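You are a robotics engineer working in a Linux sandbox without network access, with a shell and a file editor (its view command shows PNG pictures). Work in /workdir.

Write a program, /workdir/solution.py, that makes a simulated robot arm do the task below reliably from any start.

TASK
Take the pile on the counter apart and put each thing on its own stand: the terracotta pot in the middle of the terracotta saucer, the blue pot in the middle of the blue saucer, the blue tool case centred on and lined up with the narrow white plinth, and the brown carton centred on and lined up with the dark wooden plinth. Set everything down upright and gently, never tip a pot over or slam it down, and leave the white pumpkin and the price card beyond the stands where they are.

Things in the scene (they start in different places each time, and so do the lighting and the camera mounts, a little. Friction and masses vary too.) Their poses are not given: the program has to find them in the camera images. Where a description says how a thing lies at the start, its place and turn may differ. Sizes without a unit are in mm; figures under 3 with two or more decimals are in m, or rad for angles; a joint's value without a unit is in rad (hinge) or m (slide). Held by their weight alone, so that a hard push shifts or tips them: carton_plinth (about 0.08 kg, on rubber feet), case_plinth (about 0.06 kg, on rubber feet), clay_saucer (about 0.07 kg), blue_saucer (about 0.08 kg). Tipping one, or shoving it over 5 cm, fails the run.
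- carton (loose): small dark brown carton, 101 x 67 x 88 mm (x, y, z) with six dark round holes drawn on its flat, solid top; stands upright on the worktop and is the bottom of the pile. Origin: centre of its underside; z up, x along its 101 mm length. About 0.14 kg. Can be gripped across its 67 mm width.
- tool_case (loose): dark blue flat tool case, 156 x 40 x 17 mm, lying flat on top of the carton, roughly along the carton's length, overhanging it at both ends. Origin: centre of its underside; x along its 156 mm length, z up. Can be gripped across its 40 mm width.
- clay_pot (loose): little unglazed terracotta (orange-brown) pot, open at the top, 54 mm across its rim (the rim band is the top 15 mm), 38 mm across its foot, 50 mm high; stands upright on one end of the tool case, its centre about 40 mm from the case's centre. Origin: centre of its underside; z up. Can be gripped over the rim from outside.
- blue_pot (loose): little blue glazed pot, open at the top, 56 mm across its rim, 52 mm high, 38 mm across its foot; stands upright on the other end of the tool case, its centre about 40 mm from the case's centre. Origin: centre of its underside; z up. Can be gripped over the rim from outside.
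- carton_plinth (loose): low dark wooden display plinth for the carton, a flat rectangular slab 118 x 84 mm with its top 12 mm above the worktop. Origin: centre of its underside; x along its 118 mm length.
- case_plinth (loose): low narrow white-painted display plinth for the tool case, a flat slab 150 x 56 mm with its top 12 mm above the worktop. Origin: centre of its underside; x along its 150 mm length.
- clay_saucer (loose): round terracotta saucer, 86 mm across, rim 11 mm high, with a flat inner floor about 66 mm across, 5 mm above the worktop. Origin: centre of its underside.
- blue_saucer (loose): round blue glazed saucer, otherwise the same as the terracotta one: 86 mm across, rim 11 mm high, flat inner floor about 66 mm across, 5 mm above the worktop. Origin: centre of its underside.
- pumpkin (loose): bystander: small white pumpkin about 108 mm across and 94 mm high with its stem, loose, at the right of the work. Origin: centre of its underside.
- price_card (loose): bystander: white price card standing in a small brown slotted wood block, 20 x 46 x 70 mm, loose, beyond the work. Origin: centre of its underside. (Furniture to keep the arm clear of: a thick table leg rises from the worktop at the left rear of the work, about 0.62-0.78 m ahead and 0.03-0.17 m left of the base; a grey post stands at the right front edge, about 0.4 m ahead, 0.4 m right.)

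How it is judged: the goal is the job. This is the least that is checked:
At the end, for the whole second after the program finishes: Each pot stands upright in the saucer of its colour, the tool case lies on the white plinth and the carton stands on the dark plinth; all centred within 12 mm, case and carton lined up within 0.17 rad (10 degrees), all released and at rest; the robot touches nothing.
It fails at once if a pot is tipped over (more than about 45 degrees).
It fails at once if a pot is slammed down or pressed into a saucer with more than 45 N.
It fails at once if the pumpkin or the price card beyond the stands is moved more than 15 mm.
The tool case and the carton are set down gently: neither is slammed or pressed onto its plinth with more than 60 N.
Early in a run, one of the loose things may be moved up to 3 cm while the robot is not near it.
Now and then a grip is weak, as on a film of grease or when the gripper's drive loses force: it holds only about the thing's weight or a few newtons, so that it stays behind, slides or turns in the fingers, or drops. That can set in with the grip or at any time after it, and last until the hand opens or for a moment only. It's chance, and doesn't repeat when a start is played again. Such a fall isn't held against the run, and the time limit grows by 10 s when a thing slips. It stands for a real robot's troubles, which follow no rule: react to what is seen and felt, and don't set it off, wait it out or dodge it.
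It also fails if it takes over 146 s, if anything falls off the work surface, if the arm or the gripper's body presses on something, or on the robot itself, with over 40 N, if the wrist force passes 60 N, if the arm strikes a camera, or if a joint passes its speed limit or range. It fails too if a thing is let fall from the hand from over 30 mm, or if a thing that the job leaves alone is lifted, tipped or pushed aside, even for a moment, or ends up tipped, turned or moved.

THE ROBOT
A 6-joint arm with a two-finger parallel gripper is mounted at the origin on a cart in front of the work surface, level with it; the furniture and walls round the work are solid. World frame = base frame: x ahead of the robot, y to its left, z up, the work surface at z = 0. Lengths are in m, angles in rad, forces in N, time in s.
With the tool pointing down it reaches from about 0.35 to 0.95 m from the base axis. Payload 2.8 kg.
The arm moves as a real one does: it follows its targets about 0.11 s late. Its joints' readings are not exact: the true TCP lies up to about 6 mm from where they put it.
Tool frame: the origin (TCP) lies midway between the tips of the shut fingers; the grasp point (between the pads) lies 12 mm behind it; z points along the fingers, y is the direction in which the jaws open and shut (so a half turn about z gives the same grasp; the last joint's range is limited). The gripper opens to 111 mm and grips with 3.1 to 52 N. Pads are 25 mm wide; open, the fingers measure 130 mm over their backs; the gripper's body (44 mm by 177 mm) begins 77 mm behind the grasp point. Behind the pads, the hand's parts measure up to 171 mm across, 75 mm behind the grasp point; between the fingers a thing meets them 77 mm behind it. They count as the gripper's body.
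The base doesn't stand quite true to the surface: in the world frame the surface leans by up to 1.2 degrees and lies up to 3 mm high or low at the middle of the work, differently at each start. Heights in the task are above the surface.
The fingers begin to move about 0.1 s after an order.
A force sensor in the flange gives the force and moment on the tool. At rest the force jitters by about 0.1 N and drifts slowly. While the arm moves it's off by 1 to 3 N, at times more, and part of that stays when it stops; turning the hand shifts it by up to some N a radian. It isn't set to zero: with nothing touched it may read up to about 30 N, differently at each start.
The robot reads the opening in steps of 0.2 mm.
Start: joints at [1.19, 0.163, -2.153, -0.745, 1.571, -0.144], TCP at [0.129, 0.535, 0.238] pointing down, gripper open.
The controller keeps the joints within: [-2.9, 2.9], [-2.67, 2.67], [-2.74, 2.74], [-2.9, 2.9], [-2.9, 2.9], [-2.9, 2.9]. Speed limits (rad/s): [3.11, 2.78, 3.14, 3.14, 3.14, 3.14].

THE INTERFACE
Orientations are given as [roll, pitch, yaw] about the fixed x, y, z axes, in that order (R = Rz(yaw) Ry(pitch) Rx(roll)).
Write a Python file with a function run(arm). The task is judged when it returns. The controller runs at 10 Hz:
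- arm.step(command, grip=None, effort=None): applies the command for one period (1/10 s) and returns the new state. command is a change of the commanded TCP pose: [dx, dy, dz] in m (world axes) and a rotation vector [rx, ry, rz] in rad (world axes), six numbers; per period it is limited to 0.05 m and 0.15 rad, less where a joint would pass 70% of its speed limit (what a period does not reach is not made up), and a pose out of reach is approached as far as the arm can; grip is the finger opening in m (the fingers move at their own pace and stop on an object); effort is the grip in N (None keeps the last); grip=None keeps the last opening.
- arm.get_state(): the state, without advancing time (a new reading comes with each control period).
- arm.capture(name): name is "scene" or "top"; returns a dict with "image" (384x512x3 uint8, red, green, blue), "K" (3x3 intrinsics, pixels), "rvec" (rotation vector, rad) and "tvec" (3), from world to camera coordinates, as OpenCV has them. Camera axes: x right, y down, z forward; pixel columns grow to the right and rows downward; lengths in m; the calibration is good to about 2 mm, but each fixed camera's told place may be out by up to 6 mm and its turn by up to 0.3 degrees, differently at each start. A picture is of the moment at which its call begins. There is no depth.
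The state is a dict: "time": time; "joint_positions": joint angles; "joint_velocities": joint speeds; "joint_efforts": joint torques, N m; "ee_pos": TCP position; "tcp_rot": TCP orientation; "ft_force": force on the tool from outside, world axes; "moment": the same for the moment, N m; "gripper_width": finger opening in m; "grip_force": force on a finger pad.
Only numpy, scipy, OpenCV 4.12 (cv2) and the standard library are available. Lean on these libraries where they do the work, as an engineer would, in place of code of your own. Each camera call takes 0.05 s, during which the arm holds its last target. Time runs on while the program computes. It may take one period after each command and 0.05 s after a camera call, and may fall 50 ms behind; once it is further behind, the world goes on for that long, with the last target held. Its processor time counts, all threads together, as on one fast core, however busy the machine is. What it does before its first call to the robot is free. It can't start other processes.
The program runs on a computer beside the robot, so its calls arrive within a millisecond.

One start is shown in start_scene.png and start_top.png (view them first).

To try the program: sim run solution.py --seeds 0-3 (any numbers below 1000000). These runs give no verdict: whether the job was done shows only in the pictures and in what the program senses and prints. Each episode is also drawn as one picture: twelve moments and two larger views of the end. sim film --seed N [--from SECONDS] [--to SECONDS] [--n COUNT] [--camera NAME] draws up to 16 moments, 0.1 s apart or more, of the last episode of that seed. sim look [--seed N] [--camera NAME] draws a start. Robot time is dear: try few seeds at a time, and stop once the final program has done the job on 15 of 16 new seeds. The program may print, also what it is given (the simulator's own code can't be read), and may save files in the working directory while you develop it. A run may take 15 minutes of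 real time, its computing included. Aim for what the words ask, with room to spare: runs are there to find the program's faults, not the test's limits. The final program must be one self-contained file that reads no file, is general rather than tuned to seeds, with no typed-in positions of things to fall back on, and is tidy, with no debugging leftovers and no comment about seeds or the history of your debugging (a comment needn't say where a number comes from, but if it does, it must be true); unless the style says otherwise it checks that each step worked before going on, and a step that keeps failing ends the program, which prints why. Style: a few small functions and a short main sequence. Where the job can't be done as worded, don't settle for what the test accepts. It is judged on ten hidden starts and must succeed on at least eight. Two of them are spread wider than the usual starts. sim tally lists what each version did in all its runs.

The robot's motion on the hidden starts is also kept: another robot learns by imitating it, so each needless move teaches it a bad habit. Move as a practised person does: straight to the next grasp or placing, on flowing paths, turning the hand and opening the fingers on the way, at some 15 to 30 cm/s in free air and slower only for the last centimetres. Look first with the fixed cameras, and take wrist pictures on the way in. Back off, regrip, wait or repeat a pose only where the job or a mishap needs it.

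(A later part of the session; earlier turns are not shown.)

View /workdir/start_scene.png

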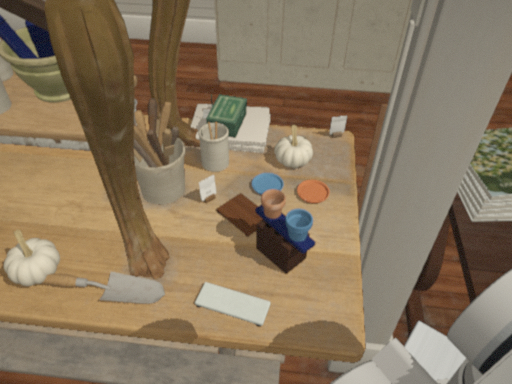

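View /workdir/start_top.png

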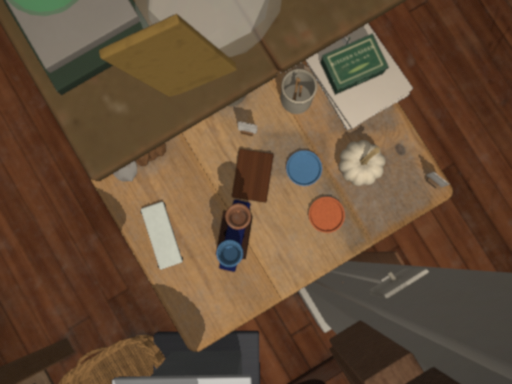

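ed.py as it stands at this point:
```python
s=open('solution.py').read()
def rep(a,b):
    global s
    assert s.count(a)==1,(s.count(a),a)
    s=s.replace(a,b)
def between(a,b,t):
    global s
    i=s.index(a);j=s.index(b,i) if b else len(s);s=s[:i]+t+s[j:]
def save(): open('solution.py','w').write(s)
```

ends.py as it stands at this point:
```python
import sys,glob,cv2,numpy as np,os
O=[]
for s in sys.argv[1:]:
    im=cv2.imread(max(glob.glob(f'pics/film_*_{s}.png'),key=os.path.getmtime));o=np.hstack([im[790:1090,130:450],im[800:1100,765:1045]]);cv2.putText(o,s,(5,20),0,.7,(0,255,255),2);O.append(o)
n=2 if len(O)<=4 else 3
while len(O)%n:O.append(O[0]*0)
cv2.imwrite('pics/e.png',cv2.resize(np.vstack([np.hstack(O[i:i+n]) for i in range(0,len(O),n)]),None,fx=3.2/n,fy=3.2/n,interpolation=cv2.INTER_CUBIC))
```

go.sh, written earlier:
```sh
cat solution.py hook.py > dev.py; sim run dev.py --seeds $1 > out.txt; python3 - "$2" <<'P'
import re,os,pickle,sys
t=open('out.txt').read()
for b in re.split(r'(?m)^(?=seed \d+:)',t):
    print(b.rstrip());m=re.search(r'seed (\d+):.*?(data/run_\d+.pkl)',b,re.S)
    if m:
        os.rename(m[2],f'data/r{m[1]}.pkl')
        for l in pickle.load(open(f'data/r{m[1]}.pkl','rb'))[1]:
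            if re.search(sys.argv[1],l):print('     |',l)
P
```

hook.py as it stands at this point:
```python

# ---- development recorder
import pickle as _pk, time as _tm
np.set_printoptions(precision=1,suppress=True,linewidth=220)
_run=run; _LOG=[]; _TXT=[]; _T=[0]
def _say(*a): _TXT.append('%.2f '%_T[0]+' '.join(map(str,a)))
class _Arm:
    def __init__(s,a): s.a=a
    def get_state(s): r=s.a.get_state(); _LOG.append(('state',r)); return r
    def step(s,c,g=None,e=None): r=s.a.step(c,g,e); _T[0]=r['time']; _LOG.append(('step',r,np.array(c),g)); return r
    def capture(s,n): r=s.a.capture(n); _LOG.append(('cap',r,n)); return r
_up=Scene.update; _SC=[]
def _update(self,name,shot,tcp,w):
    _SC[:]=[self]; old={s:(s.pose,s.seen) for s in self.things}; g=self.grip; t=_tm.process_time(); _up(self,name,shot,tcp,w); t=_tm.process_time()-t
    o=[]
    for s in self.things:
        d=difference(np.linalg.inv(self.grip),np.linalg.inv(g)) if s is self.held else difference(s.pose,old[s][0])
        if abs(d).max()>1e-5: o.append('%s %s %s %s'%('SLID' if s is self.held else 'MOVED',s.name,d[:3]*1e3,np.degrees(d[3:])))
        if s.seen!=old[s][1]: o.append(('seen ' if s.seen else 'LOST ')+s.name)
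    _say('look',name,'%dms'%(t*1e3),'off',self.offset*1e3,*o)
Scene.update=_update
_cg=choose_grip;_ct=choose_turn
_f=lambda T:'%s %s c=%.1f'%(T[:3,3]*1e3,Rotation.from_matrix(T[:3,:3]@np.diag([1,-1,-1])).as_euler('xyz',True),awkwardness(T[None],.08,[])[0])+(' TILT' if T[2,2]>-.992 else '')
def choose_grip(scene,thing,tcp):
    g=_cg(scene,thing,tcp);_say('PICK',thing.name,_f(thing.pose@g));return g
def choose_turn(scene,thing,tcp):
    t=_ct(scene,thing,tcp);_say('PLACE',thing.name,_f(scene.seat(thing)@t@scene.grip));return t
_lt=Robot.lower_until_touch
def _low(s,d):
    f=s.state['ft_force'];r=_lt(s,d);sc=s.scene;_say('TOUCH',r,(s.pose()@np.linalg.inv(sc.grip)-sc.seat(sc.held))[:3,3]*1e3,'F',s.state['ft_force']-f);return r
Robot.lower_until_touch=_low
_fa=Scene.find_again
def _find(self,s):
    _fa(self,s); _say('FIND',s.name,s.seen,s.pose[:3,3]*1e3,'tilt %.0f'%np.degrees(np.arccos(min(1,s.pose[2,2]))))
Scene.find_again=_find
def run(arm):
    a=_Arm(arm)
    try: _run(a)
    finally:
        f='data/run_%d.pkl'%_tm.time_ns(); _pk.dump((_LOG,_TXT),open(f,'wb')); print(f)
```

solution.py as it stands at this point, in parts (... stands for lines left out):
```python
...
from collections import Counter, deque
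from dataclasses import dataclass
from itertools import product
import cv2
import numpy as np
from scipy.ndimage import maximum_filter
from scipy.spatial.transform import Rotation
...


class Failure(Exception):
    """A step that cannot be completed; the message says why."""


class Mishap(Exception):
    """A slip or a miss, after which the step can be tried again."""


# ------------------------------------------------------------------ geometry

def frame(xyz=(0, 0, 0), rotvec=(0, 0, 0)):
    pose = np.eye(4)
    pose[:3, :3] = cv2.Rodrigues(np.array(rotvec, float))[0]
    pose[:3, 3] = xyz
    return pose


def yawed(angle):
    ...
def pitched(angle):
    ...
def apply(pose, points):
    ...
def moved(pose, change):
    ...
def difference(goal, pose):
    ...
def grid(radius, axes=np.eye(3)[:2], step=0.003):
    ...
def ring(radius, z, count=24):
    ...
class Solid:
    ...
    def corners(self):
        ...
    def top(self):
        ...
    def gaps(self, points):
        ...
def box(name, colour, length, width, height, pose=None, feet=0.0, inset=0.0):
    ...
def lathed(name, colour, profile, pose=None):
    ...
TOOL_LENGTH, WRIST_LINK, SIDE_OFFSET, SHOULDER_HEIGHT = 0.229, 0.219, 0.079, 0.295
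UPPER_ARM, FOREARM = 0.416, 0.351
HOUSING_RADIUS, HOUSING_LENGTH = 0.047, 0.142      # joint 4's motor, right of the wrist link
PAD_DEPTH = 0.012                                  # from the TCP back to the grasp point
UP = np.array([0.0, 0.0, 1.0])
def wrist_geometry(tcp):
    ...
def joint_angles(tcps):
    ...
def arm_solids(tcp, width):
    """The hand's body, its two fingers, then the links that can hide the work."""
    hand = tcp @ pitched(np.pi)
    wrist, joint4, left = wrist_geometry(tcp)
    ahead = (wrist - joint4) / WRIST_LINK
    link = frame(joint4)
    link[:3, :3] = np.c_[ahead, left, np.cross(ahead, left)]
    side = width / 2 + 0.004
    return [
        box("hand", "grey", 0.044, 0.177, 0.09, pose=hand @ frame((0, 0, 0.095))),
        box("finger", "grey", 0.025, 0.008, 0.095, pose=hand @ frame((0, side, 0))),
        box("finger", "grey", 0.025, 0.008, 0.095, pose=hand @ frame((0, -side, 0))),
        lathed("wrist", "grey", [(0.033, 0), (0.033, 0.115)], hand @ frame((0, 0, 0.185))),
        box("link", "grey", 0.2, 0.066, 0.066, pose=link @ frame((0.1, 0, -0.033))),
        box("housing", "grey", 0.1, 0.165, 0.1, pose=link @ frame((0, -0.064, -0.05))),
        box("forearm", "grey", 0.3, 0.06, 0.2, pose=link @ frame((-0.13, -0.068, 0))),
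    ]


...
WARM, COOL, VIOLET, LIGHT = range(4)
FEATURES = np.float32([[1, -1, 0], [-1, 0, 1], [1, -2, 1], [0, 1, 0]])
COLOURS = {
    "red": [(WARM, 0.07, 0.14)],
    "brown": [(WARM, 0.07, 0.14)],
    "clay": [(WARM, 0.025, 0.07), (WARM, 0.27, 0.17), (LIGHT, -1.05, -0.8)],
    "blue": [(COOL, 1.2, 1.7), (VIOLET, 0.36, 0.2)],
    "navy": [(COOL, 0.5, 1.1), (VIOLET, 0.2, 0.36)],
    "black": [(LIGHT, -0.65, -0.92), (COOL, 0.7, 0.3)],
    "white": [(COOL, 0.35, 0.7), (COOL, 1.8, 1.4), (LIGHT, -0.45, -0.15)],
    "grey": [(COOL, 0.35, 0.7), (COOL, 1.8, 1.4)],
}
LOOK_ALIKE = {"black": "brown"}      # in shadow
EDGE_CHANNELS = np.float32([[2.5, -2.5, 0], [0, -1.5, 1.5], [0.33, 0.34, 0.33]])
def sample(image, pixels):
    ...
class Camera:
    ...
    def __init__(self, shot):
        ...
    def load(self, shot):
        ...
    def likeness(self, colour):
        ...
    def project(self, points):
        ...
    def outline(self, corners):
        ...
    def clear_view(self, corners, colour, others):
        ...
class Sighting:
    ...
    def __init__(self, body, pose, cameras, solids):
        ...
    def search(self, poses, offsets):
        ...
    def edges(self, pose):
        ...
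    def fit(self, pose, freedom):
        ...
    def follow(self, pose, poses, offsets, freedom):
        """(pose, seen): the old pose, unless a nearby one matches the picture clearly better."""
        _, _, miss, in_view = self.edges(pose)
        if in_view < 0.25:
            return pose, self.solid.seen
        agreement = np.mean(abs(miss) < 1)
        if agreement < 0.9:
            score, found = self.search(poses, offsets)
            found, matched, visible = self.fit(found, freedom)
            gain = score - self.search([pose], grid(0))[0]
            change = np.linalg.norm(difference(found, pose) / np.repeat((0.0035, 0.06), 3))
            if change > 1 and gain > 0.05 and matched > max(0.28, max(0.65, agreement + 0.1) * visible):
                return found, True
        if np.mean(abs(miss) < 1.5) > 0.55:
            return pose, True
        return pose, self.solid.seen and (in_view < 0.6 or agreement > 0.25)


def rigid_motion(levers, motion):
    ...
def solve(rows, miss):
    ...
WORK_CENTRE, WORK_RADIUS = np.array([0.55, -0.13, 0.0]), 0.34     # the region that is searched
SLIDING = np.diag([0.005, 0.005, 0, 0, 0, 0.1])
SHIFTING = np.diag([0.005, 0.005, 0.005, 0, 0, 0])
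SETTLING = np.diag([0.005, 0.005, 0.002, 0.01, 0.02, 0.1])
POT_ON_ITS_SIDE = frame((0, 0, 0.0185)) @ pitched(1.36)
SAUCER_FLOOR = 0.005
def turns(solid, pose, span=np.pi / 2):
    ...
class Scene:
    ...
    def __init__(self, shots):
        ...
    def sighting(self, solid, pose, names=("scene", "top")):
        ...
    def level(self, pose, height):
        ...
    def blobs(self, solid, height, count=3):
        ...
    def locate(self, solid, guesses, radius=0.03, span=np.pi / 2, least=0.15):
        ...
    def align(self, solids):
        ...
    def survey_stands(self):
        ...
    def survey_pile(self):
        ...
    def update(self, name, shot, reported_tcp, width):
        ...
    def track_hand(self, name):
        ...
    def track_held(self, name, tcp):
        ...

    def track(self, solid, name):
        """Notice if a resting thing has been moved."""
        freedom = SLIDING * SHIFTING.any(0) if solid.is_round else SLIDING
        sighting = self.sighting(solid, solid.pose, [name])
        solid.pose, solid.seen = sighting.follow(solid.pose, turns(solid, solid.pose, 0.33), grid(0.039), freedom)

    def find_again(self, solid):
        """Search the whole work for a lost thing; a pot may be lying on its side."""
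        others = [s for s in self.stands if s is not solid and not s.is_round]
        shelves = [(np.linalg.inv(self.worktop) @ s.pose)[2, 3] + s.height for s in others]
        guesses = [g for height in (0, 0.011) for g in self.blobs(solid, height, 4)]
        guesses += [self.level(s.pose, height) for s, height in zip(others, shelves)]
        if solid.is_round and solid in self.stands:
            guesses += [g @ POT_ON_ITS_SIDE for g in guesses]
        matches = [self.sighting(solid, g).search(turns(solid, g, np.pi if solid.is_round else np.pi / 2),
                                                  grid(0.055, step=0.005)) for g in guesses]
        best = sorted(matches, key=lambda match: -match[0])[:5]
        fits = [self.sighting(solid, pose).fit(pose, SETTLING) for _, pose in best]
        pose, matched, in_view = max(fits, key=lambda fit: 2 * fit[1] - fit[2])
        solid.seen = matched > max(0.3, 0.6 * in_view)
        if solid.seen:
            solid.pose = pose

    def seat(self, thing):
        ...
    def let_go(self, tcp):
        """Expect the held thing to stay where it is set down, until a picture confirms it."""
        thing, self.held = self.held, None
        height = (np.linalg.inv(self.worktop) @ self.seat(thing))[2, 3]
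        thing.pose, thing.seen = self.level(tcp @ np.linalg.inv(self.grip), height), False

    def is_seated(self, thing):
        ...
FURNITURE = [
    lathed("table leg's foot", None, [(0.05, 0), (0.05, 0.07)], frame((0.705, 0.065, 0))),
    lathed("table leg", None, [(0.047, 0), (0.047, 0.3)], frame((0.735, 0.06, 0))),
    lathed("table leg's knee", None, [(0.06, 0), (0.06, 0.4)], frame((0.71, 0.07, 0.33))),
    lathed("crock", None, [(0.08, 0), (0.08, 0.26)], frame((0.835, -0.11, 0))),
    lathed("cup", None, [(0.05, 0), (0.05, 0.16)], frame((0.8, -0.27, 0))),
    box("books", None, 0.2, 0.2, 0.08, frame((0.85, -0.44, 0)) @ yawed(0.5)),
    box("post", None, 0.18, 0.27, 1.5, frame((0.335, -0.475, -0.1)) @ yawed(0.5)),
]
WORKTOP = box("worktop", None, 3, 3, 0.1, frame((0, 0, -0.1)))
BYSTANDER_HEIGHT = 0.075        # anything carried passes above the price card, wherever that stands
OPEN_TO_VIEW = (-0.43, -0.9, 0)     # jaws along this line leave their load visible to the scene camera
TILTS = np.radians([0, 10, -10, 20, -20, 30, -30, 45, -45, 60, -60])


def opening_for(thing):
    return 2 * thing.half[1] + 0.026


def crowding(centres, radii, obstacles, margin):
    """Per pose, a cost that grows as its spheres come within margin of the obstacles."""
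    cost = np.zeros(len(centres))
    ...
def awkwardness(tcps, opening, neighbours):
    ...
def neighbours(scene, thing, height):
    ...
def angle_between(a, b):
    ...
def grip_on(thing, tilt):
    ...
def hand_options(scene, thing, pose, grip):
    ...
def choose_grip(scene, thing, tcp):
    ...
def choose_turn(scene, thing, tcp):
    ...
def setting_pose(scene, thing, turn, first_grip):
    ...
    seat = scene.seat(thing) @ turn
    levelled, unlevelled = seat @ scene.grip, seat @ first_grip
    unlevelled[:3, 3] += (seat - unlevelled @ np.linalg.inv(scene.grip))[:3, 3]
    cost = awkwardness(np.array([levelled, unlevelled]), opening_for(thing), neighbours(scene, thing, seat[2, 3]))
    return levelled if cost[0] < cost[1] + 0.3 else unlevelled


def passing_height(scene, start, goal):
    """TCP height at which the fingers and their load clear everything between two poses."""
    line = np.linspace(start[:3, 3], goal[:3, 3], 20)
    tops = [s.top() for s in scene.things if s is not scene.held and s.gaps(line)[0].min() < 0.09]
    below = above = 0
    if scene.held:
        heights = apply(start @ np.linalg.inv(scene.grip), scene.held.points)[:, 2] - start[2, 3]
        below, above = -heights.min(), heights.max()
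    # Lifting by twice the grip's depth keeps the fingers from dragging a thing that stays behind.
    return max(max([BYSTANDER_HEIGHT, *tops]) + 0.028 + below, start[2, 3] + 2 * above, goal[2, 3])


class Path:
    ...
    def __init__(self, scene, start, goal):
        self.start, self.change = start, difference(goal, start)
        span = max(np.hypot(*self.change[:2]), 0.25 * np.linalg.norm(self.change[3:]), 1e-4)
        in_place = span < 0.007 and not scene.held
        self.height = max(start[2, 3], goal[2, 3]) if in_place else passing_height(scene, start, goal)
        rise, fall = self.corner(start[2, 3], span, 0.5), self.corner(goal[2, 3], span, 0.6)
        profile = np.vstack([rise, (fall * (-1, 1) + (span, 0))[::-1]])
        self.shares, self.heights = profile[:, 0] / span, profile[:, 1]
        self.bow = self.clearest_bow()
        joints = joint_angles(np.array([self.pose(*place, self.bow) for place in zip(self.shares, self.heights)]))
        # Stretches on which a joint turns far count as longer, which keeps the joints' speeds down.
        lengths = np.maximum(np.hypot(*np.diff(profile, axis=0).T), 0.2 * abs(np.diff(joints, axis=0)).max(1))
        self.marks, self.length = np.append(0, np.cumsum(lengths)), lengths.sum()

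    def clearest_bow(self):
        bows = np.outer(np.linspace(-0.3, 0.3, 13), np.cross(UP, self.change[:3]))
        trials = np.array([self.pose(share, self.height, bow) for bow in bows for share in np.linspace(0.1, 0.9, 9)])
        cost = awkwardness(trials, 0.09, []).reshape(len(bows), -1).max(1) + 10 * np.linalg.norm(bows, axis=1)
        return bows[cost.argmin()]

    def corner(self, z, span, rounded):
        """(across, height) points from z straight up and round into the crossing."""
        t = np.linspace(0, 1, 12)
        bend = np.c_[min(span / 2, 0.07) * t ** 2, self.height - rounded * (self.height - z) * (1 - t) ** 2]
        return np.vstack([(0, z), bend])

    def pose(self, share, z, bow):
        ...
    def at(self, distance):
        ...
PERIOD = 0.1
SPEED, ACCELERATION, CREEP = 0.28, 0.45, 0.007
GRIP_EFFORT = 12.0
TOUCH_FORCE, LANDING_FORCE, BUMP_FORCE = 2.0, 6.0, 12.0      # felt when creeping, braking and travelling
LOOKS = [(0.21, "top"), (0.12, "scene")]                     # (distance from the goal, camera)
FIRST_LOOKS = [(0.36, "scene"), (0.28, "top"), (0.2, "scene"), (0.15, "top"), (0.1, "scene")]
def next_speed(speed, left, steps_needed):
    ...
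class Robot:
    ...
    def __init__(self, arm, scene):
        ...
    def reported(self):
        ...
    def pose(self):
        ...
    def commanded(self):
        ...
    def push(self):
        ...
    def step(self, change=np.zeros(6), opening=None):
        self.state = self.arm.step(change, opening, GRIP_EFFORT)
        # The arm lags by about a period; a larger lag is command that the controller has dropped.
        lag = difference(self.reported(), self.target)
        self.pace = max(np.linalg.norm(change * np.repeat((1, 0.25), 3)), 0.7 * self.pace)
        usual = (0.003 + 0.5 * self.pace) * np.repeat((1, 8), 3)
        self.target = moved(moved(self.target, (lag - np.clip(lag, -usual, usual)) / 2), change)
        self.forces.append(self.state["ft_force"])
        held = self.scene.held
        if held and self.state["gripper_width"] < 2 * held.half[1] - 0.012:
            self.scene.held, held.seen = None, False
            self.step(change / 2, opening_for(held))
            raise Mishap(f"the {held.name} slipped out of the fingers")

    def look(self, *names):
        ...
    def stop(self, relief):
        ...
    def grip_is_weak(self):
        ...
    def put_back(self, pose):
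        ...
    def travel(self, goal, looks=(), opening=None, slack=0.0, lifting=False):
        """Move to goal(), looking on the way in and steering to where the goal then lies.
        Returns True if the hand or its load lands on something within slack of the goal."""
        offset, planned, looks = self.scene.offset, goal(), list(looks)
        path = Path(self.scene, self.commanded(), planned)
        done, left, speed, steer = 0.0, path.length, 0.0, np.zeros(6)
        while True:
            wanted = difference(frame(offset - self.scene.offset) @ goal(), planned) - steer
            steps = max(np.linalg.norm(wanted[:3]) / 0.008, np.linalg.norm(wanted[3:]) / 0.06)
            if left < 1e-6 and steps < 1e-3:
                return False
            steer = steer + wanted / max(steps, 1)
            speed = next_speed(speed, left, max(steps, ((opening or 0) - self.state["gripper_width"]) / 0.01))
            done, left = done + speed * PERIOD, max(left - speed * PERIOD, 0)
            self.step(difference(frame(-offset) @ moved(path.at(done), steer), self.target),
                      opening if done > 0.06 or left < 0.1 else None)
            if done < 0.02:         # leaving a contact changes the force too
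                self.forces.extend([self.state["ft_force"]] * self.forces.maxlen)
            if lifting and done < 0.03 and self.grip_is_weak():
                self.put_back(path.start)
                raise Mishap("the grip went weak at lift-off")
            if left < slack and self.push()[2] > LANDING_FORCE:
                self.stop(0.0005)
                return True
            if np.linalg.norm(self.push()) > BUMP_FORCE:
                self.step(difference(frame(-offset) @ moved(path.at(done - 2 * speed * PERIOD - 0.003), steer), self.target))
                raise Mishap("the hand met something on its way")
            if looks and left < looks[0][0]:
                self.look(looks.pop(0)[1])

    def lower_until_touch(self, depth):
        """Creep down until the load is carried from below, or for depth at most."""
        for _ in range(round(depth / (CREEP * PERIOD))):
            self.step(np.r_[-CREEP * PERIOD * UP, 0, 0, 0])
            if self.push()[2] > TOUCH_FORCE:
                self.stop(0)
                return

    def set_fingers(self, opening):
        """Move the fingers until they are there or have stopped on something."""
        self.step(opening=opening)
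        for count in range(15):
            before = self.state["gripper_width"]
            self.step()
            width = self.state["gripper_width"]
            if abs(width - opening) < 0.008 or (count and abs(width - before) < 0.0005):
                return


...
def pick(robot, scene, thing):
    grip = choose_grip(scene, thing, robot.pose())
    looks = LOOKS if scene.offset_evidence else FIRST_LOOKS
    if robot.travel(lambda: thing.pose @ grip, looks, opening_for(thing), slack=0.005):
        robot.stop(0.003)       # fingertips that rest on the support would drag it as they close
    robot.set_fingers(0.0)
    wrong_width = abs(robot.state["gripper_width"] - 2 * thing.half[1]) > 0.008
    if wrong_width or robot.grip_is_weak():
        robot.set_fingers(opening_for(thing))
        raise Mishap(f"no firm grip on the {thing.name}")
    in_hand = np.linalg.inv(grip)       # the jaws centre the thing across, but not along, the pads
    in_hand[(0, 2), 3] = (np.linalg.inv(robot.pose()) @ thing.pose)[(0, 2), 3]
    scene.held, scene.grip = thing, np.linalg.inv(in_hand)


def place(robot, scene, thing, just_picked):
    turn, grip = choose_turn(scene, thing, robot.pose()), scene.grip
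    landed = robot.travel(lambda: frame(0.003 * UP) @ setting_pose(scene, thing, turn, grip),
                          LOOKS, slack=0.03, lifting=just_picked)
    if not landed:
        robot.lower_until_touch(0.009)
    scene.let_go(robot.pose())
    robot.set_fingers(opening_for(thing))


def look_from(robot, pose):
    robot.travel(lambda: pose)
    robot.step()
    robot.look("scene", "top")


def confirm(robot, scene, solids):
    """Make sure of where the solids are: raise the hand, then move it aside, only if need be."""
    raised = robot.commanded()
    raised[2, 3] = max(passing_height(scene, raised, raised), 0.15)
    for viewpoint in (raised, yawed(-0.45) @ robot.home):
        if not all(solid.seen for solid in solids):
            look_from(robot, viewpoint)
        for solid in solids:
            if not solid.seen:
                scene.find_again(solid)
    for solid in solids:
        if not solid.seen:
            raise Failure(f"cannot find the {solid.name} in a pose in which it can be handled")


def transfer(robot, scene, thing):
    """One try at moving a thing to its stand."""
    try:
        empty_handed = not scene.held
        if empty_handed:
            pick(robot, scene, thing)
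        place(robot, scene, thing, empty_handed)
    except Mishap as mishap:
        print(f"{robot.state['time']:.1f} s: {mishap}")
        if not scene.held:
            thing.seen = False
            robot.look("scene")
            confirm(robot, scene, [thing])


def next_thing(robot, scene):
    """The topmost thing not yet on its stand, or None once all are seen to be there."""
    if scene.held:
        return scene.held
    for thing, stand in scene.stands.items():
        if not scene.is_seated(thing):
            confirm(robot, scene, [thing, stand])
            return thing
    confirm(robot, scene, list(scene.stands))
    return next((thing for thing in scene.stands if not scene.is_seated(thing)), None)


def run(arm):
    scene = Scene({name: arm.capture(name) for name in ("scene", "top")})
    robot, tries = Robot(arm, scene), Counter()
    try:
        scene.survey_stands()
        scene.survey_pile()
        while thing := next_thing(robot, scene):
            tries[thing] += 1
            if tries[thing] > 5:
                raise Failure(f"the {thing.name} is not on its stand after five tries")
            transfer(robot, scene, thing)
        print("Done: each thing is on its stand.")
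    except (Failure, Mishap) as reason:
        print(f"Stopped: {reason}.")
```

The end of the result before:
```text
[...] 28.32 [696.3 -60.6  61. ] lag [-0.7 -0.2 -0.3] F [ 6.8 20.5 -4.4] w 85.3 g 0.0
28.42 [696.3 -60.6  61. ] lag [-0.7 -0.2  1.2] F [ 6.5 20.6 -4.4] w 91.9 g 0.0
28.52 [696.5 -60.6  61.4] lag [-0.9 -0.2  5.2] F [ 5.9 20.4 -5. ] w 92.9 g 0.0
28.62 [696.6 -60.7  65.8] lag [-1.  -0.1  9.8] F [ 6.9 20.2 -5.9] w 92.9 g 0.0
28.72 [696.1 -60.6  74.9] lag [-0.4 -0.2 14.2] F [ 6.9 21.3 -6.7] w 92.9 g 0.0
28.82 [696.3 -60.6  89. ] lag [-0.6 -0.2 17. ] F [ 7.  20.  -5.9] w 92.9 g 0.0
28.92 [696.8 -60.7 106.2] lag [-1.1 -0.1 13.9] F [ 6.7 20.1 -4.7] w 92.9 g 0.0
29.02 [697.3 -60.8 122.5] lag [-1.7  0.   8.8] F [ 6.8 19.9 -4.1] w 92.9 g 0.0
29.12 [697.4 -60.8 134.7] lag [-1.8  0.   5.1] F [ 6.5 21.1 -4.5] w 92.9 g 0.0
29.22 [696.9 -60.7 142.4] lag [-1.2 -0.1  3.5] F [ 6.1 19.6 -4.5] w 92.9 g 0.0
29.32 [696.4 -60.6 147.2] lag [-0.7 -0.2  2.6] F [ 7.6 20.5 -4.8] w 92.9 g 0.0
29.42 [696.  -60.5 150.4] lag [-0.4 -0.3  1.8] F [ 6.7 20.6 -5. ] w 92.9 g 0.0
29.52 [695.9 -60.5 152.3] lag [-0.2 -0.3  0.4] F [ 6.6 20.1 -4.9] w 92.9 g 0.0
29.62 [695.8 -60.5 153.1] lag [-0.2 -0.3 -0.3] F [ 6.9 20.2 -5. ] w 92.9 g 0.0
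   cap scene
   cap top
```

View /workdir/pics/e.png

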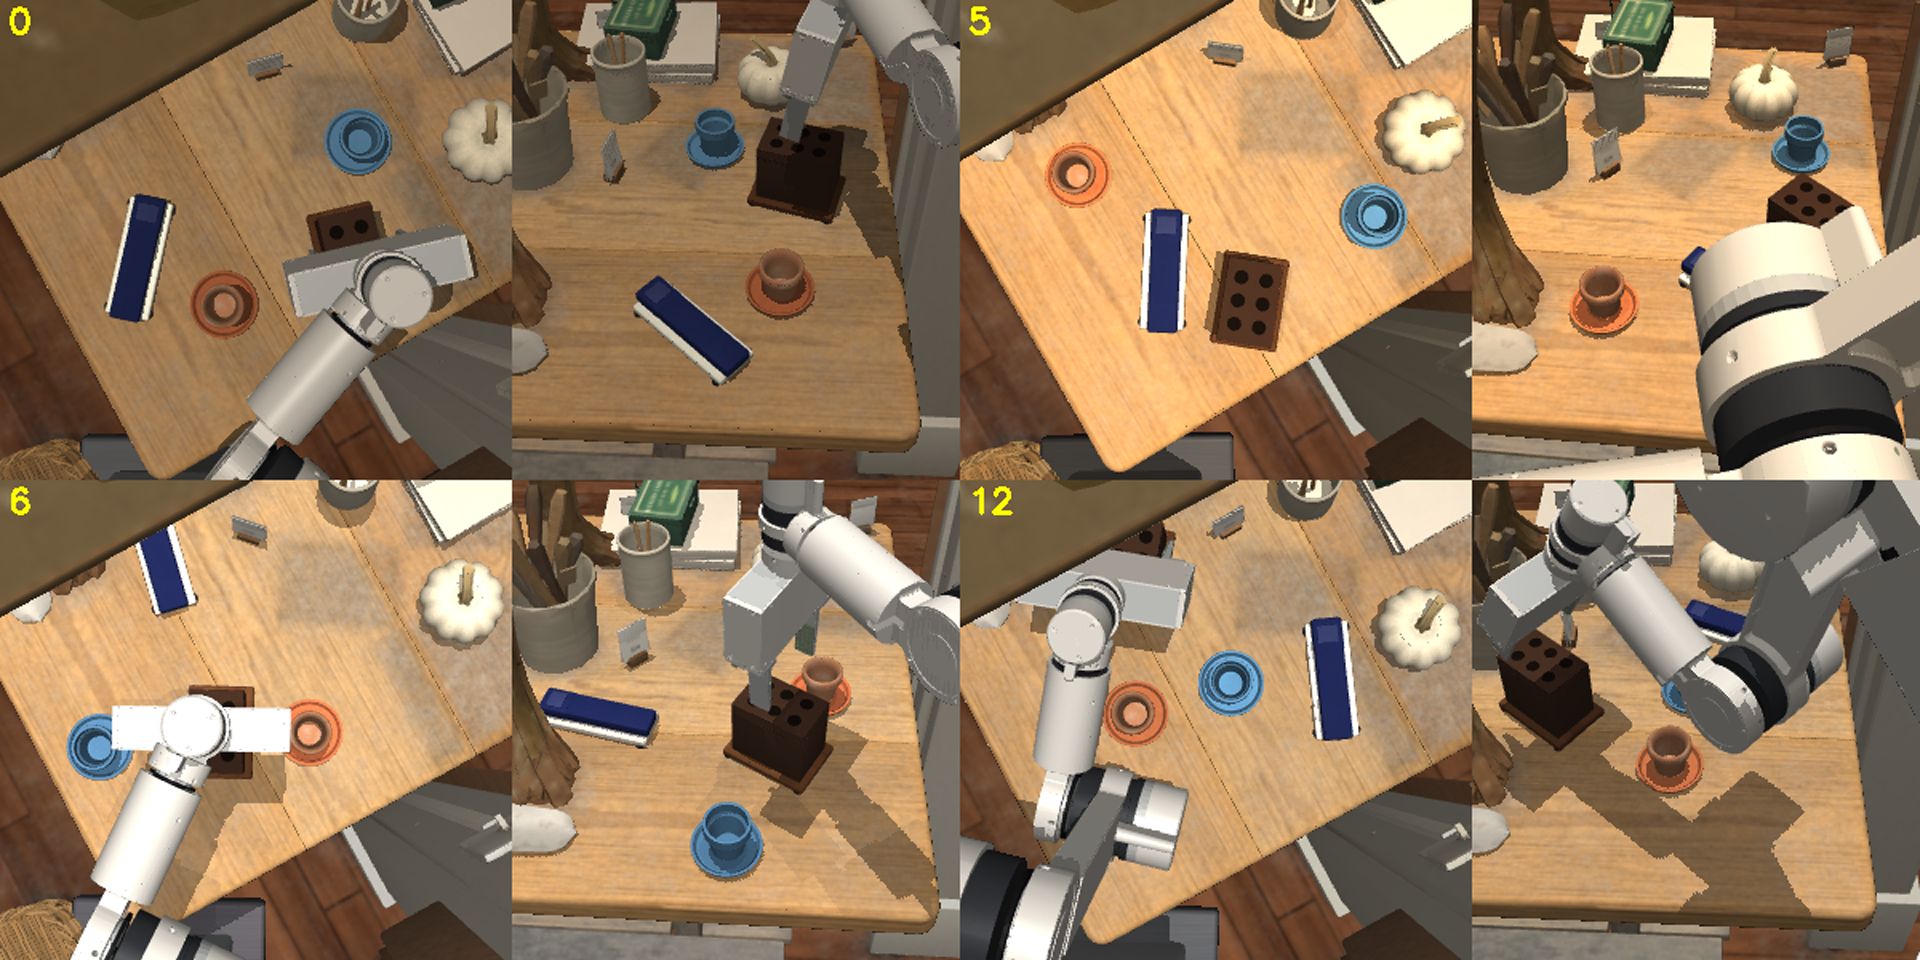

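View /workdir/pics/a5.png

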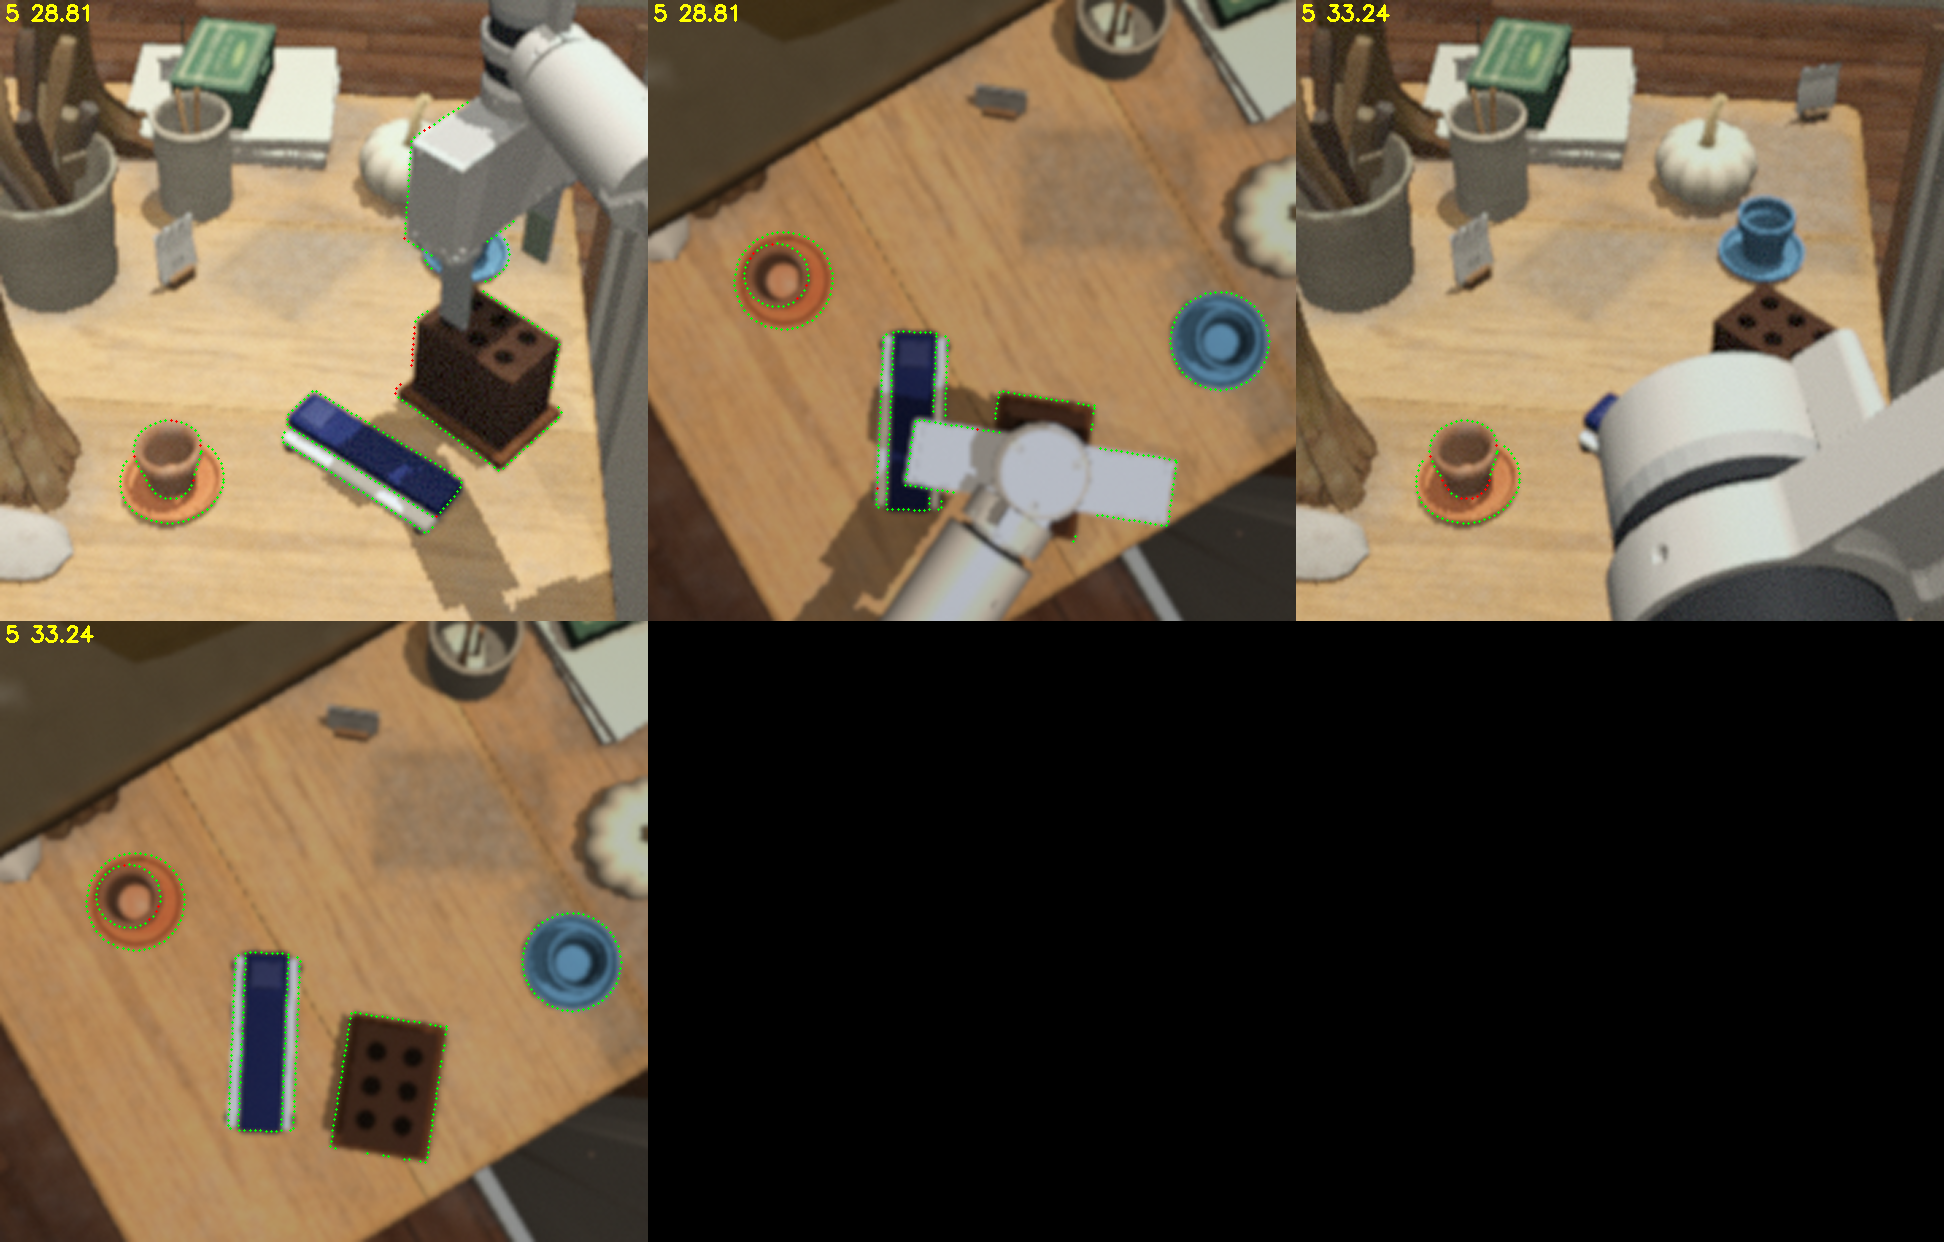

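```bash
cd /workdir; python3 - <<'E'
from ed import *
rep('''tried again."""
''','''tried again."""


class Slip(Mishap):
    """The load has left the fingers."""
''')
rep('"""A slip or a miss, after','"""A miss or a knock, after')
between('''    wrist, joint4, left = wrist_geometry(tcp)
''','    side = width','''    swing, shoulder, elbow, nod = joint_angles(tcp[None])[0]
    upper = yawed(swing) @ frame(SHOULDER_HEIGHT * UP) @ pitched(shoulder)
    fore = upper @ frame(UPPER_ARM * UP) @ pitched(-elbow)
    link = fore @ frame((0, SIDE_OFFSET, FOREARM)) @ pitched(nod)
''')
between('        box("link"','    ]\n','''        lathed("link", "grey", [(0.036, 0), (0.036, 0.2)], link),
        box("housing", "grey", 0.1, 0.165, 0.1, link @ frame((0, -0.064, -0.05))),
        box("forearm", "grey", 0.09, 0.05, FOREARM, fore @ frame((0, 0.01, 0))),
        box("elbow", "grey", 0.15, 0.22, 0.15, fore @ frame((0, 0.03, -0.075))),
        box("upper arm", "grey", 0.12, 0.12, UPPER_ARM, upper @ frame((0, 0.06, 0))),
''')
import ed; ed.s=ed.s.replace(', pose=hand @',', hand @')
rep('if in_view < 0.25:','if in_view < 0.2:')
rep('matched > max(0.28,','matched > max(0.25,')
between('    def find_again','    def seat','''    def height(self, pose):
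        return (np.linalg.inv(self.worktop) @ pose)[2, 3]

    def support_height(self, solid, pose, reach):
        """Height of the highest surface on which a solid could rest, within reach of a pose's origin."""
        below = [s for s in self.things if s is not solid and s.gaps(pose[:3, 3])[0] < reach]
        return max([0, *(self.height(s.pose) + (SAUCER_FLOOR if s.is_round else s.height) for s in below)])

    def find_again(self, solid):
        """Search the whole work for a lost thing; a pot may be lying on its side."""
        shelves = [s for s in self.things if s is not solid and (s in self.stands.values() or not s.is_round)]
        guesses = self.blobs(solid, 0, 4) + [self.level(solid.pose, 0)]
        guesses += [self.level(s.pose, self.support_height(solid, s.pose, 0)) for s in shelves]
        if solid.is_round and solid in self.stands:
            guesses += [g @ POT_ON_ITS_SIDE for g in guesses]
        span = np.pi if solid.is_round else np.pi / 2
        matches = [self.sighting(solid, g).search(turns(solid, g, span)[::2], grid(0.06, step=0.005)) for g in guesses]
        found = []
        for _, guess in sorted(matches, key=lambda match: -match[0])[:8]:
            sighting = self.sighting(solid, guess)
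            pose, matched, in_view = sighting.fit(sighting.fit(guess, SETTLING)[0], SETTLING)
            lowest = apply(np.linalg.inv(self.worktop) @ pose, solid.points)[:, 2].min()
            if matched > max(0.14, 0.6 * in_view) and lowest < self.support_height(solid, pose, solid.half[0]) + 0.009:
                found.append((2 * matched - in_view, pose))
        solid.seen = bool(found)
        if found:
            pose = max(found, key=lambda fit: fit[0])[1]
            is_level = pose[2, 2] > (0.98 if solid.is_round else 0.998)
            solid.pose = self.level(pose, self.height(pose)) if is_level else pose

''')
rep('''        height = (np.linalg.inv(self.worktop) @ self.seat(thing))[2, 3]
        thing.pose, thing.seen = self.level(tcp @ np.linalg.inv(self.grip), height), False
''','''        thing.pose = self.level(tcp @ np.linalg.inv(self.grip), self.height(self.seat(thing)))
        thing.seen = False
''')
rep('''def opening_for(thing):
    return 2 * thing.half[1] + 0.026''','''def opening_for(thing, play=0.032):
    return 2 * thing.half[1] + play''')
rep('self.corner(goal[2, 3], span, 0.6)','self.corner(goal[2, 3], span)')
rep('self.corner(start[2, 3], span, 0.5)','self.corner(start[2, 3], span)')
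rep('z, span, rounded)','z, span)')
rep('rounded * (self.height - z)','(self.height - z) / 2')
rep('''def passing_height''','''def viewpoint(scene, solid, tcp):
    """A TCP pose, not far off, at which the arm leaves a solid's surroundings open to both cameras."""
    zone = lathed("zone", solid.colour, [(0.08, 0), (0.08, solid.height)], scene.level(solid.pose, 0))
    spots = np.array([yawed(swing) @ frame((radius, 0, 0.22), (np.pi, 0, 0))
                      for swing in np.linspace(-0.45, 1.3, 8) for radius in (0.44, 0.56)])
    in_view = [Sighting([zone], zone.pose, scene.cameras.values(), arm_solids(spot, 0.09)).edges(zone.pose)[3]
               for spot in spots]
    distance = np.linalg.norm((spots - tcp)[:, :3, 3], axis=1)
    return spots[np.argmin(distance - 2 * np.array(in_view) + awkwardness(spots, 0.09, []))]


def passing_height''')
rep('''            self.scene.held, held.seen = None, False
            self.step(change / 2, opening_for(held))
            raise Mishap''','''            self.scene.held = None
            self.step(change / 2, opening_for(held))
            raise Slip''')
rep('''    def set_fingers(self, opening):
        """Move the fingers until they are there or have stopped on something."""
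        self.step(opening=opening)
''','''    def set_fingers(self, opening, *looks):
        """Move the fingers until they are there or have stopped on something."""
        self.step(opening=opening)
        self.look(*looks)
''')
rep('robot.set_fingers(0.0)','robot.set_fingers(0.0, "scene")')
between('''    scene.let_go(robot.pose())''','def next_thing','''    scene.let_go(robot.pose())
    robot.set_fingers(opening_for(thing, 0.022))
    robot.look("scene")


def look_from(robot, pose):
    robot.travel(lambda: pose)
    robot.step()
    robot.look("scene", "top")


def withdraw(robot, scene):
    """Raise the hand clear of the things, and look."""
    raised = robot.commanded()
    raised[2, 3] = passing_height(scene, raised, raised)
    look_from(robot, raised)


def search_for(robot, scene, solid):
    """Find a lost thing with both cameras, moving the arm further away if need be."""
    for pose in (viewpoint(scene, solid, robot.pose()), robot.home):
        look_from(robot, pose)
        scene.find_again(solid)
        if solid.seen:
            return
    raise Failure(f"cannot find the {solid.name} in a pose in which it can be handled")


def confirm(robot, scene, solids):
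    """Get a look at any of the solids whose place no picture has confirmed."""
    for solid in solids:
        if not solid.seen:
            look_from(robot, viewpoint(scene, solid, robot.pose()))
        if not solid.seen:
            search_for(robot, scene, solid)


def recover(robot, scene, thing, origin):
    """After a mishap, see whether the thing has stayed at its origin or else where it has got to."""
    below_hand = scene.level(robot.pose(), 0)
    thing.pose, thing.seen = origin, False
    if np.hypot(*(below_hand - origin)[:2, 3]) < 0.06:
        robot.look("scene")
        if not thing.seen:
            withdraw(robot, scene)
        if thing.seen and np.hypot(*(thing.pose - origin)[:2, 3]) < 0.012:
            return
    thing.pose = below_hand
    search_for(robot, scene, thing)


def transfer(robot, scene, thing):
    """One try at moving a thing to its stand."""
    origin, empty_handed = None, not scene.held
    try:
        if empty_handed:
            pick(robot, scene, thing)
        origin = thing.pose
        place(robot, scene, thing, empty_handed)
    except Mishap as mishap:
        print(f"{robot.state['time']:.1f} s: {mishap}")
        if not scene.held:
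            recover(robot, scene, thing, thing.pose if origin is None else origin)


''')
rep('''

class Slip(Mishap):
    """The load has left the fingers."""
''','')
rep('raise Slip','raise Mishap');rep('A miss or a knock,','A slip, a miss or a knock,')
rep('''    confirm(robot, scene, list(scene.stands))
''','''    withdraw(robot, scene)
    confirm(robot, scene, scene.stands)
''')
save()
h=open('hook.py').read()
h=h.replace('def run(arm):','''_st=Robot.step; _pick=pick; _CL=[]
def _step(s,*a,**k):
    _st(s,*a,**k); _CL.append((s.pose(),s.state['gripper_width']))
Robot.step=_step
def pick(robot,scene,thing):
    _CL.clear();_pick(robot,scene,thing)
    c=[w/2-thing.half[1]-abs((np.linalg.inv(T)@thing.pose)[1,3]) for T,w in _CL[-22:] if T[2,3]<thing.top()+.003 and w>opening_for(thing)-.002 and np.hypot(*(T-thing.pose)[:2,3])<.05]
    _say('ENTRY',thing.name,'%.1f'%(1e3*min(c or [0])),'x in hand %.1f'%(1e3*(np.linalg.inv(scene.grip)@[0,0,.7*thing.height,1])[0]))
def run(arm):''').replace("        f='data/run","        _say('END',*['%s'%((np.linalg.inv(_SC[0].seat(t))@t.pose)[:2,3]*1e3) for t in _SC[0].stands])\n        f='data/run")
open('hook.py','w').write(h)
E
bash go.sh 3,5,9,10,14,15 'ENTRY|MOVED|SLID|LOST|FIND|END'; python3 ends.py 3 5 9 10 14 15
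```

View /workdir/pics/e.png

```text

seed 3: ran (30.17 s, 0.42 s of it while the program computed)
  peaks (forces smoothed over 0.04 s; joint_speed as a share of its limit): {'wrist_N': 14.33, 'joint_speed': 0.44}
  printed:
    Done: each thing is on its stand.
    data/run_1799217771054736320.pkl
     | 4.07 look scene 39ms off [ 0.5 -3.2 -0.6] MOVED dark plinth [-20.4   1.    0. ] [ 0.  0. -0.]
     | 5.57 ENTRY terracotta pot 15.1 x in hand -0.6
     | 12.02 ENTRY blue pot 11.7 x in hand -0.4
     | 18.02 ENTRY tool case 15.0 x in hand -0.3
     | 24.12 ENTRY carton 13.2 x in hand 0.4
     | 28.77 END [-0.9  0.7] [0.5 0.2] [ 1.2 -0.3] [1.6 0.4]
seed 5: ran (29.9 s, 0.35 s of it while the program computed)
  peaks (forces smoothed over 0.04 s; joint_speed as a share of its limit): {'wrist_N': 13.67, 'joint_speed': 0.34}
  printed:
    Done: each thing is on its stand.
    data/run_1799217770733441021.pkl
     | 3.15 look scene 50ms off [-0.2  0.   0.2] MOVED white plinth [ 18.7 -14.5   0. ] [0.  0.  0.3]
     | 5.75 ENTRY terracotta pot 15.2 x in hand -0.2
     | 12.25 ENTRY blue pot 11.6 x in hand -0.4
     | 18.45 ENTRY tool case 14.8 x in hand -0.2
     | 24.45 ENTRY carton 8.8 x in hand -0.6
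     | 28.50 END [0.6 0.6] [ 0.2 -0.6] [0.8 0.2] [0.9 0.1]
seed 9: ran (30.31 s, 0.36 s of it while the program computed)
  peaks (forces smoothed over 0.04 s; joint_speed as a share of its limit): {'wrist_N': 21.37, 'joint_speed': 0.3}
  printed:
    Done: each thing is on its stand.
    data/run_1799217789775661716.pkl
     | 2.26 look scene 47ms off [ 2.4  0.6 -1.6] MOVED white plinth [-14.1  20.6   0. ] [-0. -0. -0.]
     | 4.86 ENTRY terracotta pot 15.5 x in hand -0.7
     | 10.76 ENTRY blue pot 14.4 x in hand -0.4
     | 17.86 ENTRY tool case 15.6 x in hand -0.2
     | 24.16 ENTRY carton 12.6 x in hand -1.0
     | 28.91 END [1.2 0.1] [ 1.2 -0.3] [0.9 0.1] [ 0.7 -0.1]
seed 10: ran (31.62 s, 0.37 s of it while the program computed)
  peaks (forces smoothed over 0.04 s; joint_speed as a share of its limit): {'wrist_N': 18.87, 'joint_speed': 0.41}
  printed:
    24.7 s: the grip went weak at lift-off
    Done: each thing is on its stand.
    data/run_1799217770367544616.pkl
     | 3.72 look top 37ms off [ 1.3 -0.3 -5.3] MOVED blue saucer [-13.8  10.2   0. ] [0. 0. 0.]
     | 5.47 ENTRY terracotta pot 15.4 x in hand -0.1
     | 11.77 ENTRY blue pot 11.7 x in hand -0.6
     | 17.67 ENTRY tool case 13.1 x in hand -0.5
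     | 24.07 ENTRY carton 11.7 x in hand -0.8
     | 25.67 ENTRY carton 14.9 x in hand 0.4
     | 30.22 END [-0.7  0.8] [ 1.3 -0.1] [1.7 0.3] [ 1.7 -0.4]
seed 14: ran (32.41 s, 0.36 s of it while the program computed)
  peaks (forces smoothed over 0.04 s; joint_speed as a share of its limit): {'wrist_N': 10.32, 'joint_speed': 0.49}
  printed:
    Done: each thing is on its stand.
    data/run_1799217811555039860.pkl
     | 4.11 look top 26ms off [-0.6  3.1 -2.9] MOVED blue saucer [-14.8   5.    0. ] [0. 0. 0.]
     | 5.86 ENTRY terracotta pot 15.8 x in hand -0.2
     | 11.96 ENTRY blue pot 12.7 x in hand 0.1
     | 19.06 ENTRY tool case 12.8 x in hand -1.4
     | 20.71 look scene 50ms off [-1.3  4.4 -2.8] MOVED dark plinth [ 0.5 -4.4  0. ] [ 0.   0.  -0.7]
     | 24.61 look top 31ms off [-1.3  4.3 -3.3] MOVED dark plinth [-0.5  4.4  0. ] [ 0.  -0.   0.8]
     | 26.56 ENTRY carton 10.3 x in hand 1.5
     | 31.01 END [-0.4  0.6] [0.7 0. ] [0.4 0.5] [0.8 0. ]
seed 15: ran (40.29 s, 0.34 s of it while the program computed)
  peaks (forces smoothed over 0.04 s; joint_speed as a share of its limit): {'wrist_N': 11.34, 'joint_speed': 0.39}
  printed:
    Done: each thing is on its stand.
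    data/run_1799217849382993668.pkl
seed 3 drawn, picture: /workdir/pics/film_34_3.png
seed 5 drawn, picture: /workdir/pics/film_34_5.png
seed 9 drawn, picture: /workdir/pics/film_34_9.png
seed 10 drawn, picture: /workdir/pics/film_34_10.png
seed 14 drawn, picture: /workdir/pics/film_34_14.png
seed 15 drawn, picture: /workdir/pics/film_34_15.png
6 run
     | 2.14 look scene 43ms off [-0.9 -0.3 -2.2] MOVED white plinth [-12.5 -23.1   0. ] [ 0.  -0.   0.2]
     | 4.84 ENTRY terracotta pot 15.7 x in hand -0.9
     | 11.44 ENTRY blue pot 14.0 x in hand -0.8
     | 16.84 ENTRY tool case 15.0 x in hand -0.4
     | 18.09 look scene 39ms off [-1.6 -1.5 -0. ] SLID tool case [2.5 0.1 2.5] [-0. -0. -0.]
     | 23.24 ENTRY carton 12.3 x in hand 0.4
     | 24.79 look scene 39ms off [-2.  -0.3 -1. ] MOVED tool case [-3.4  1.6  0. ] [ 0.  -0.   0.2] SLID carton [1.  0.1 5.7] [-0.   0.9 -0. ]
     | 26.94 look scene 31ms off [-2.  -1.2 -1.5] MOVED carton [-6.2  4.7  0. ] [-0.   0.  12.5] seen carton
     | 28.79 look scene 31ms off [-2.7 -0.4 -0.9] MOVED carton [ 4.9 -5.9  0. ] [  0.   -0.  -10.4]
     | 29.24 ENTRY carton 7.9 x in hand 5.3
     | 32.44 look scene 34ms off [-1.7 -0.9 -3.8] MOVED carton [-0.9 -2.7  0. ] [ -0.   -0.  -15.4] seen carton
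     | 34.84 ENTRY carton 13.7 x in hand 1.0
     | 38.89 END [1.4 0.6] [-0.1  0.8] [-2.2  2. ] [ 1.  -0.3]
```

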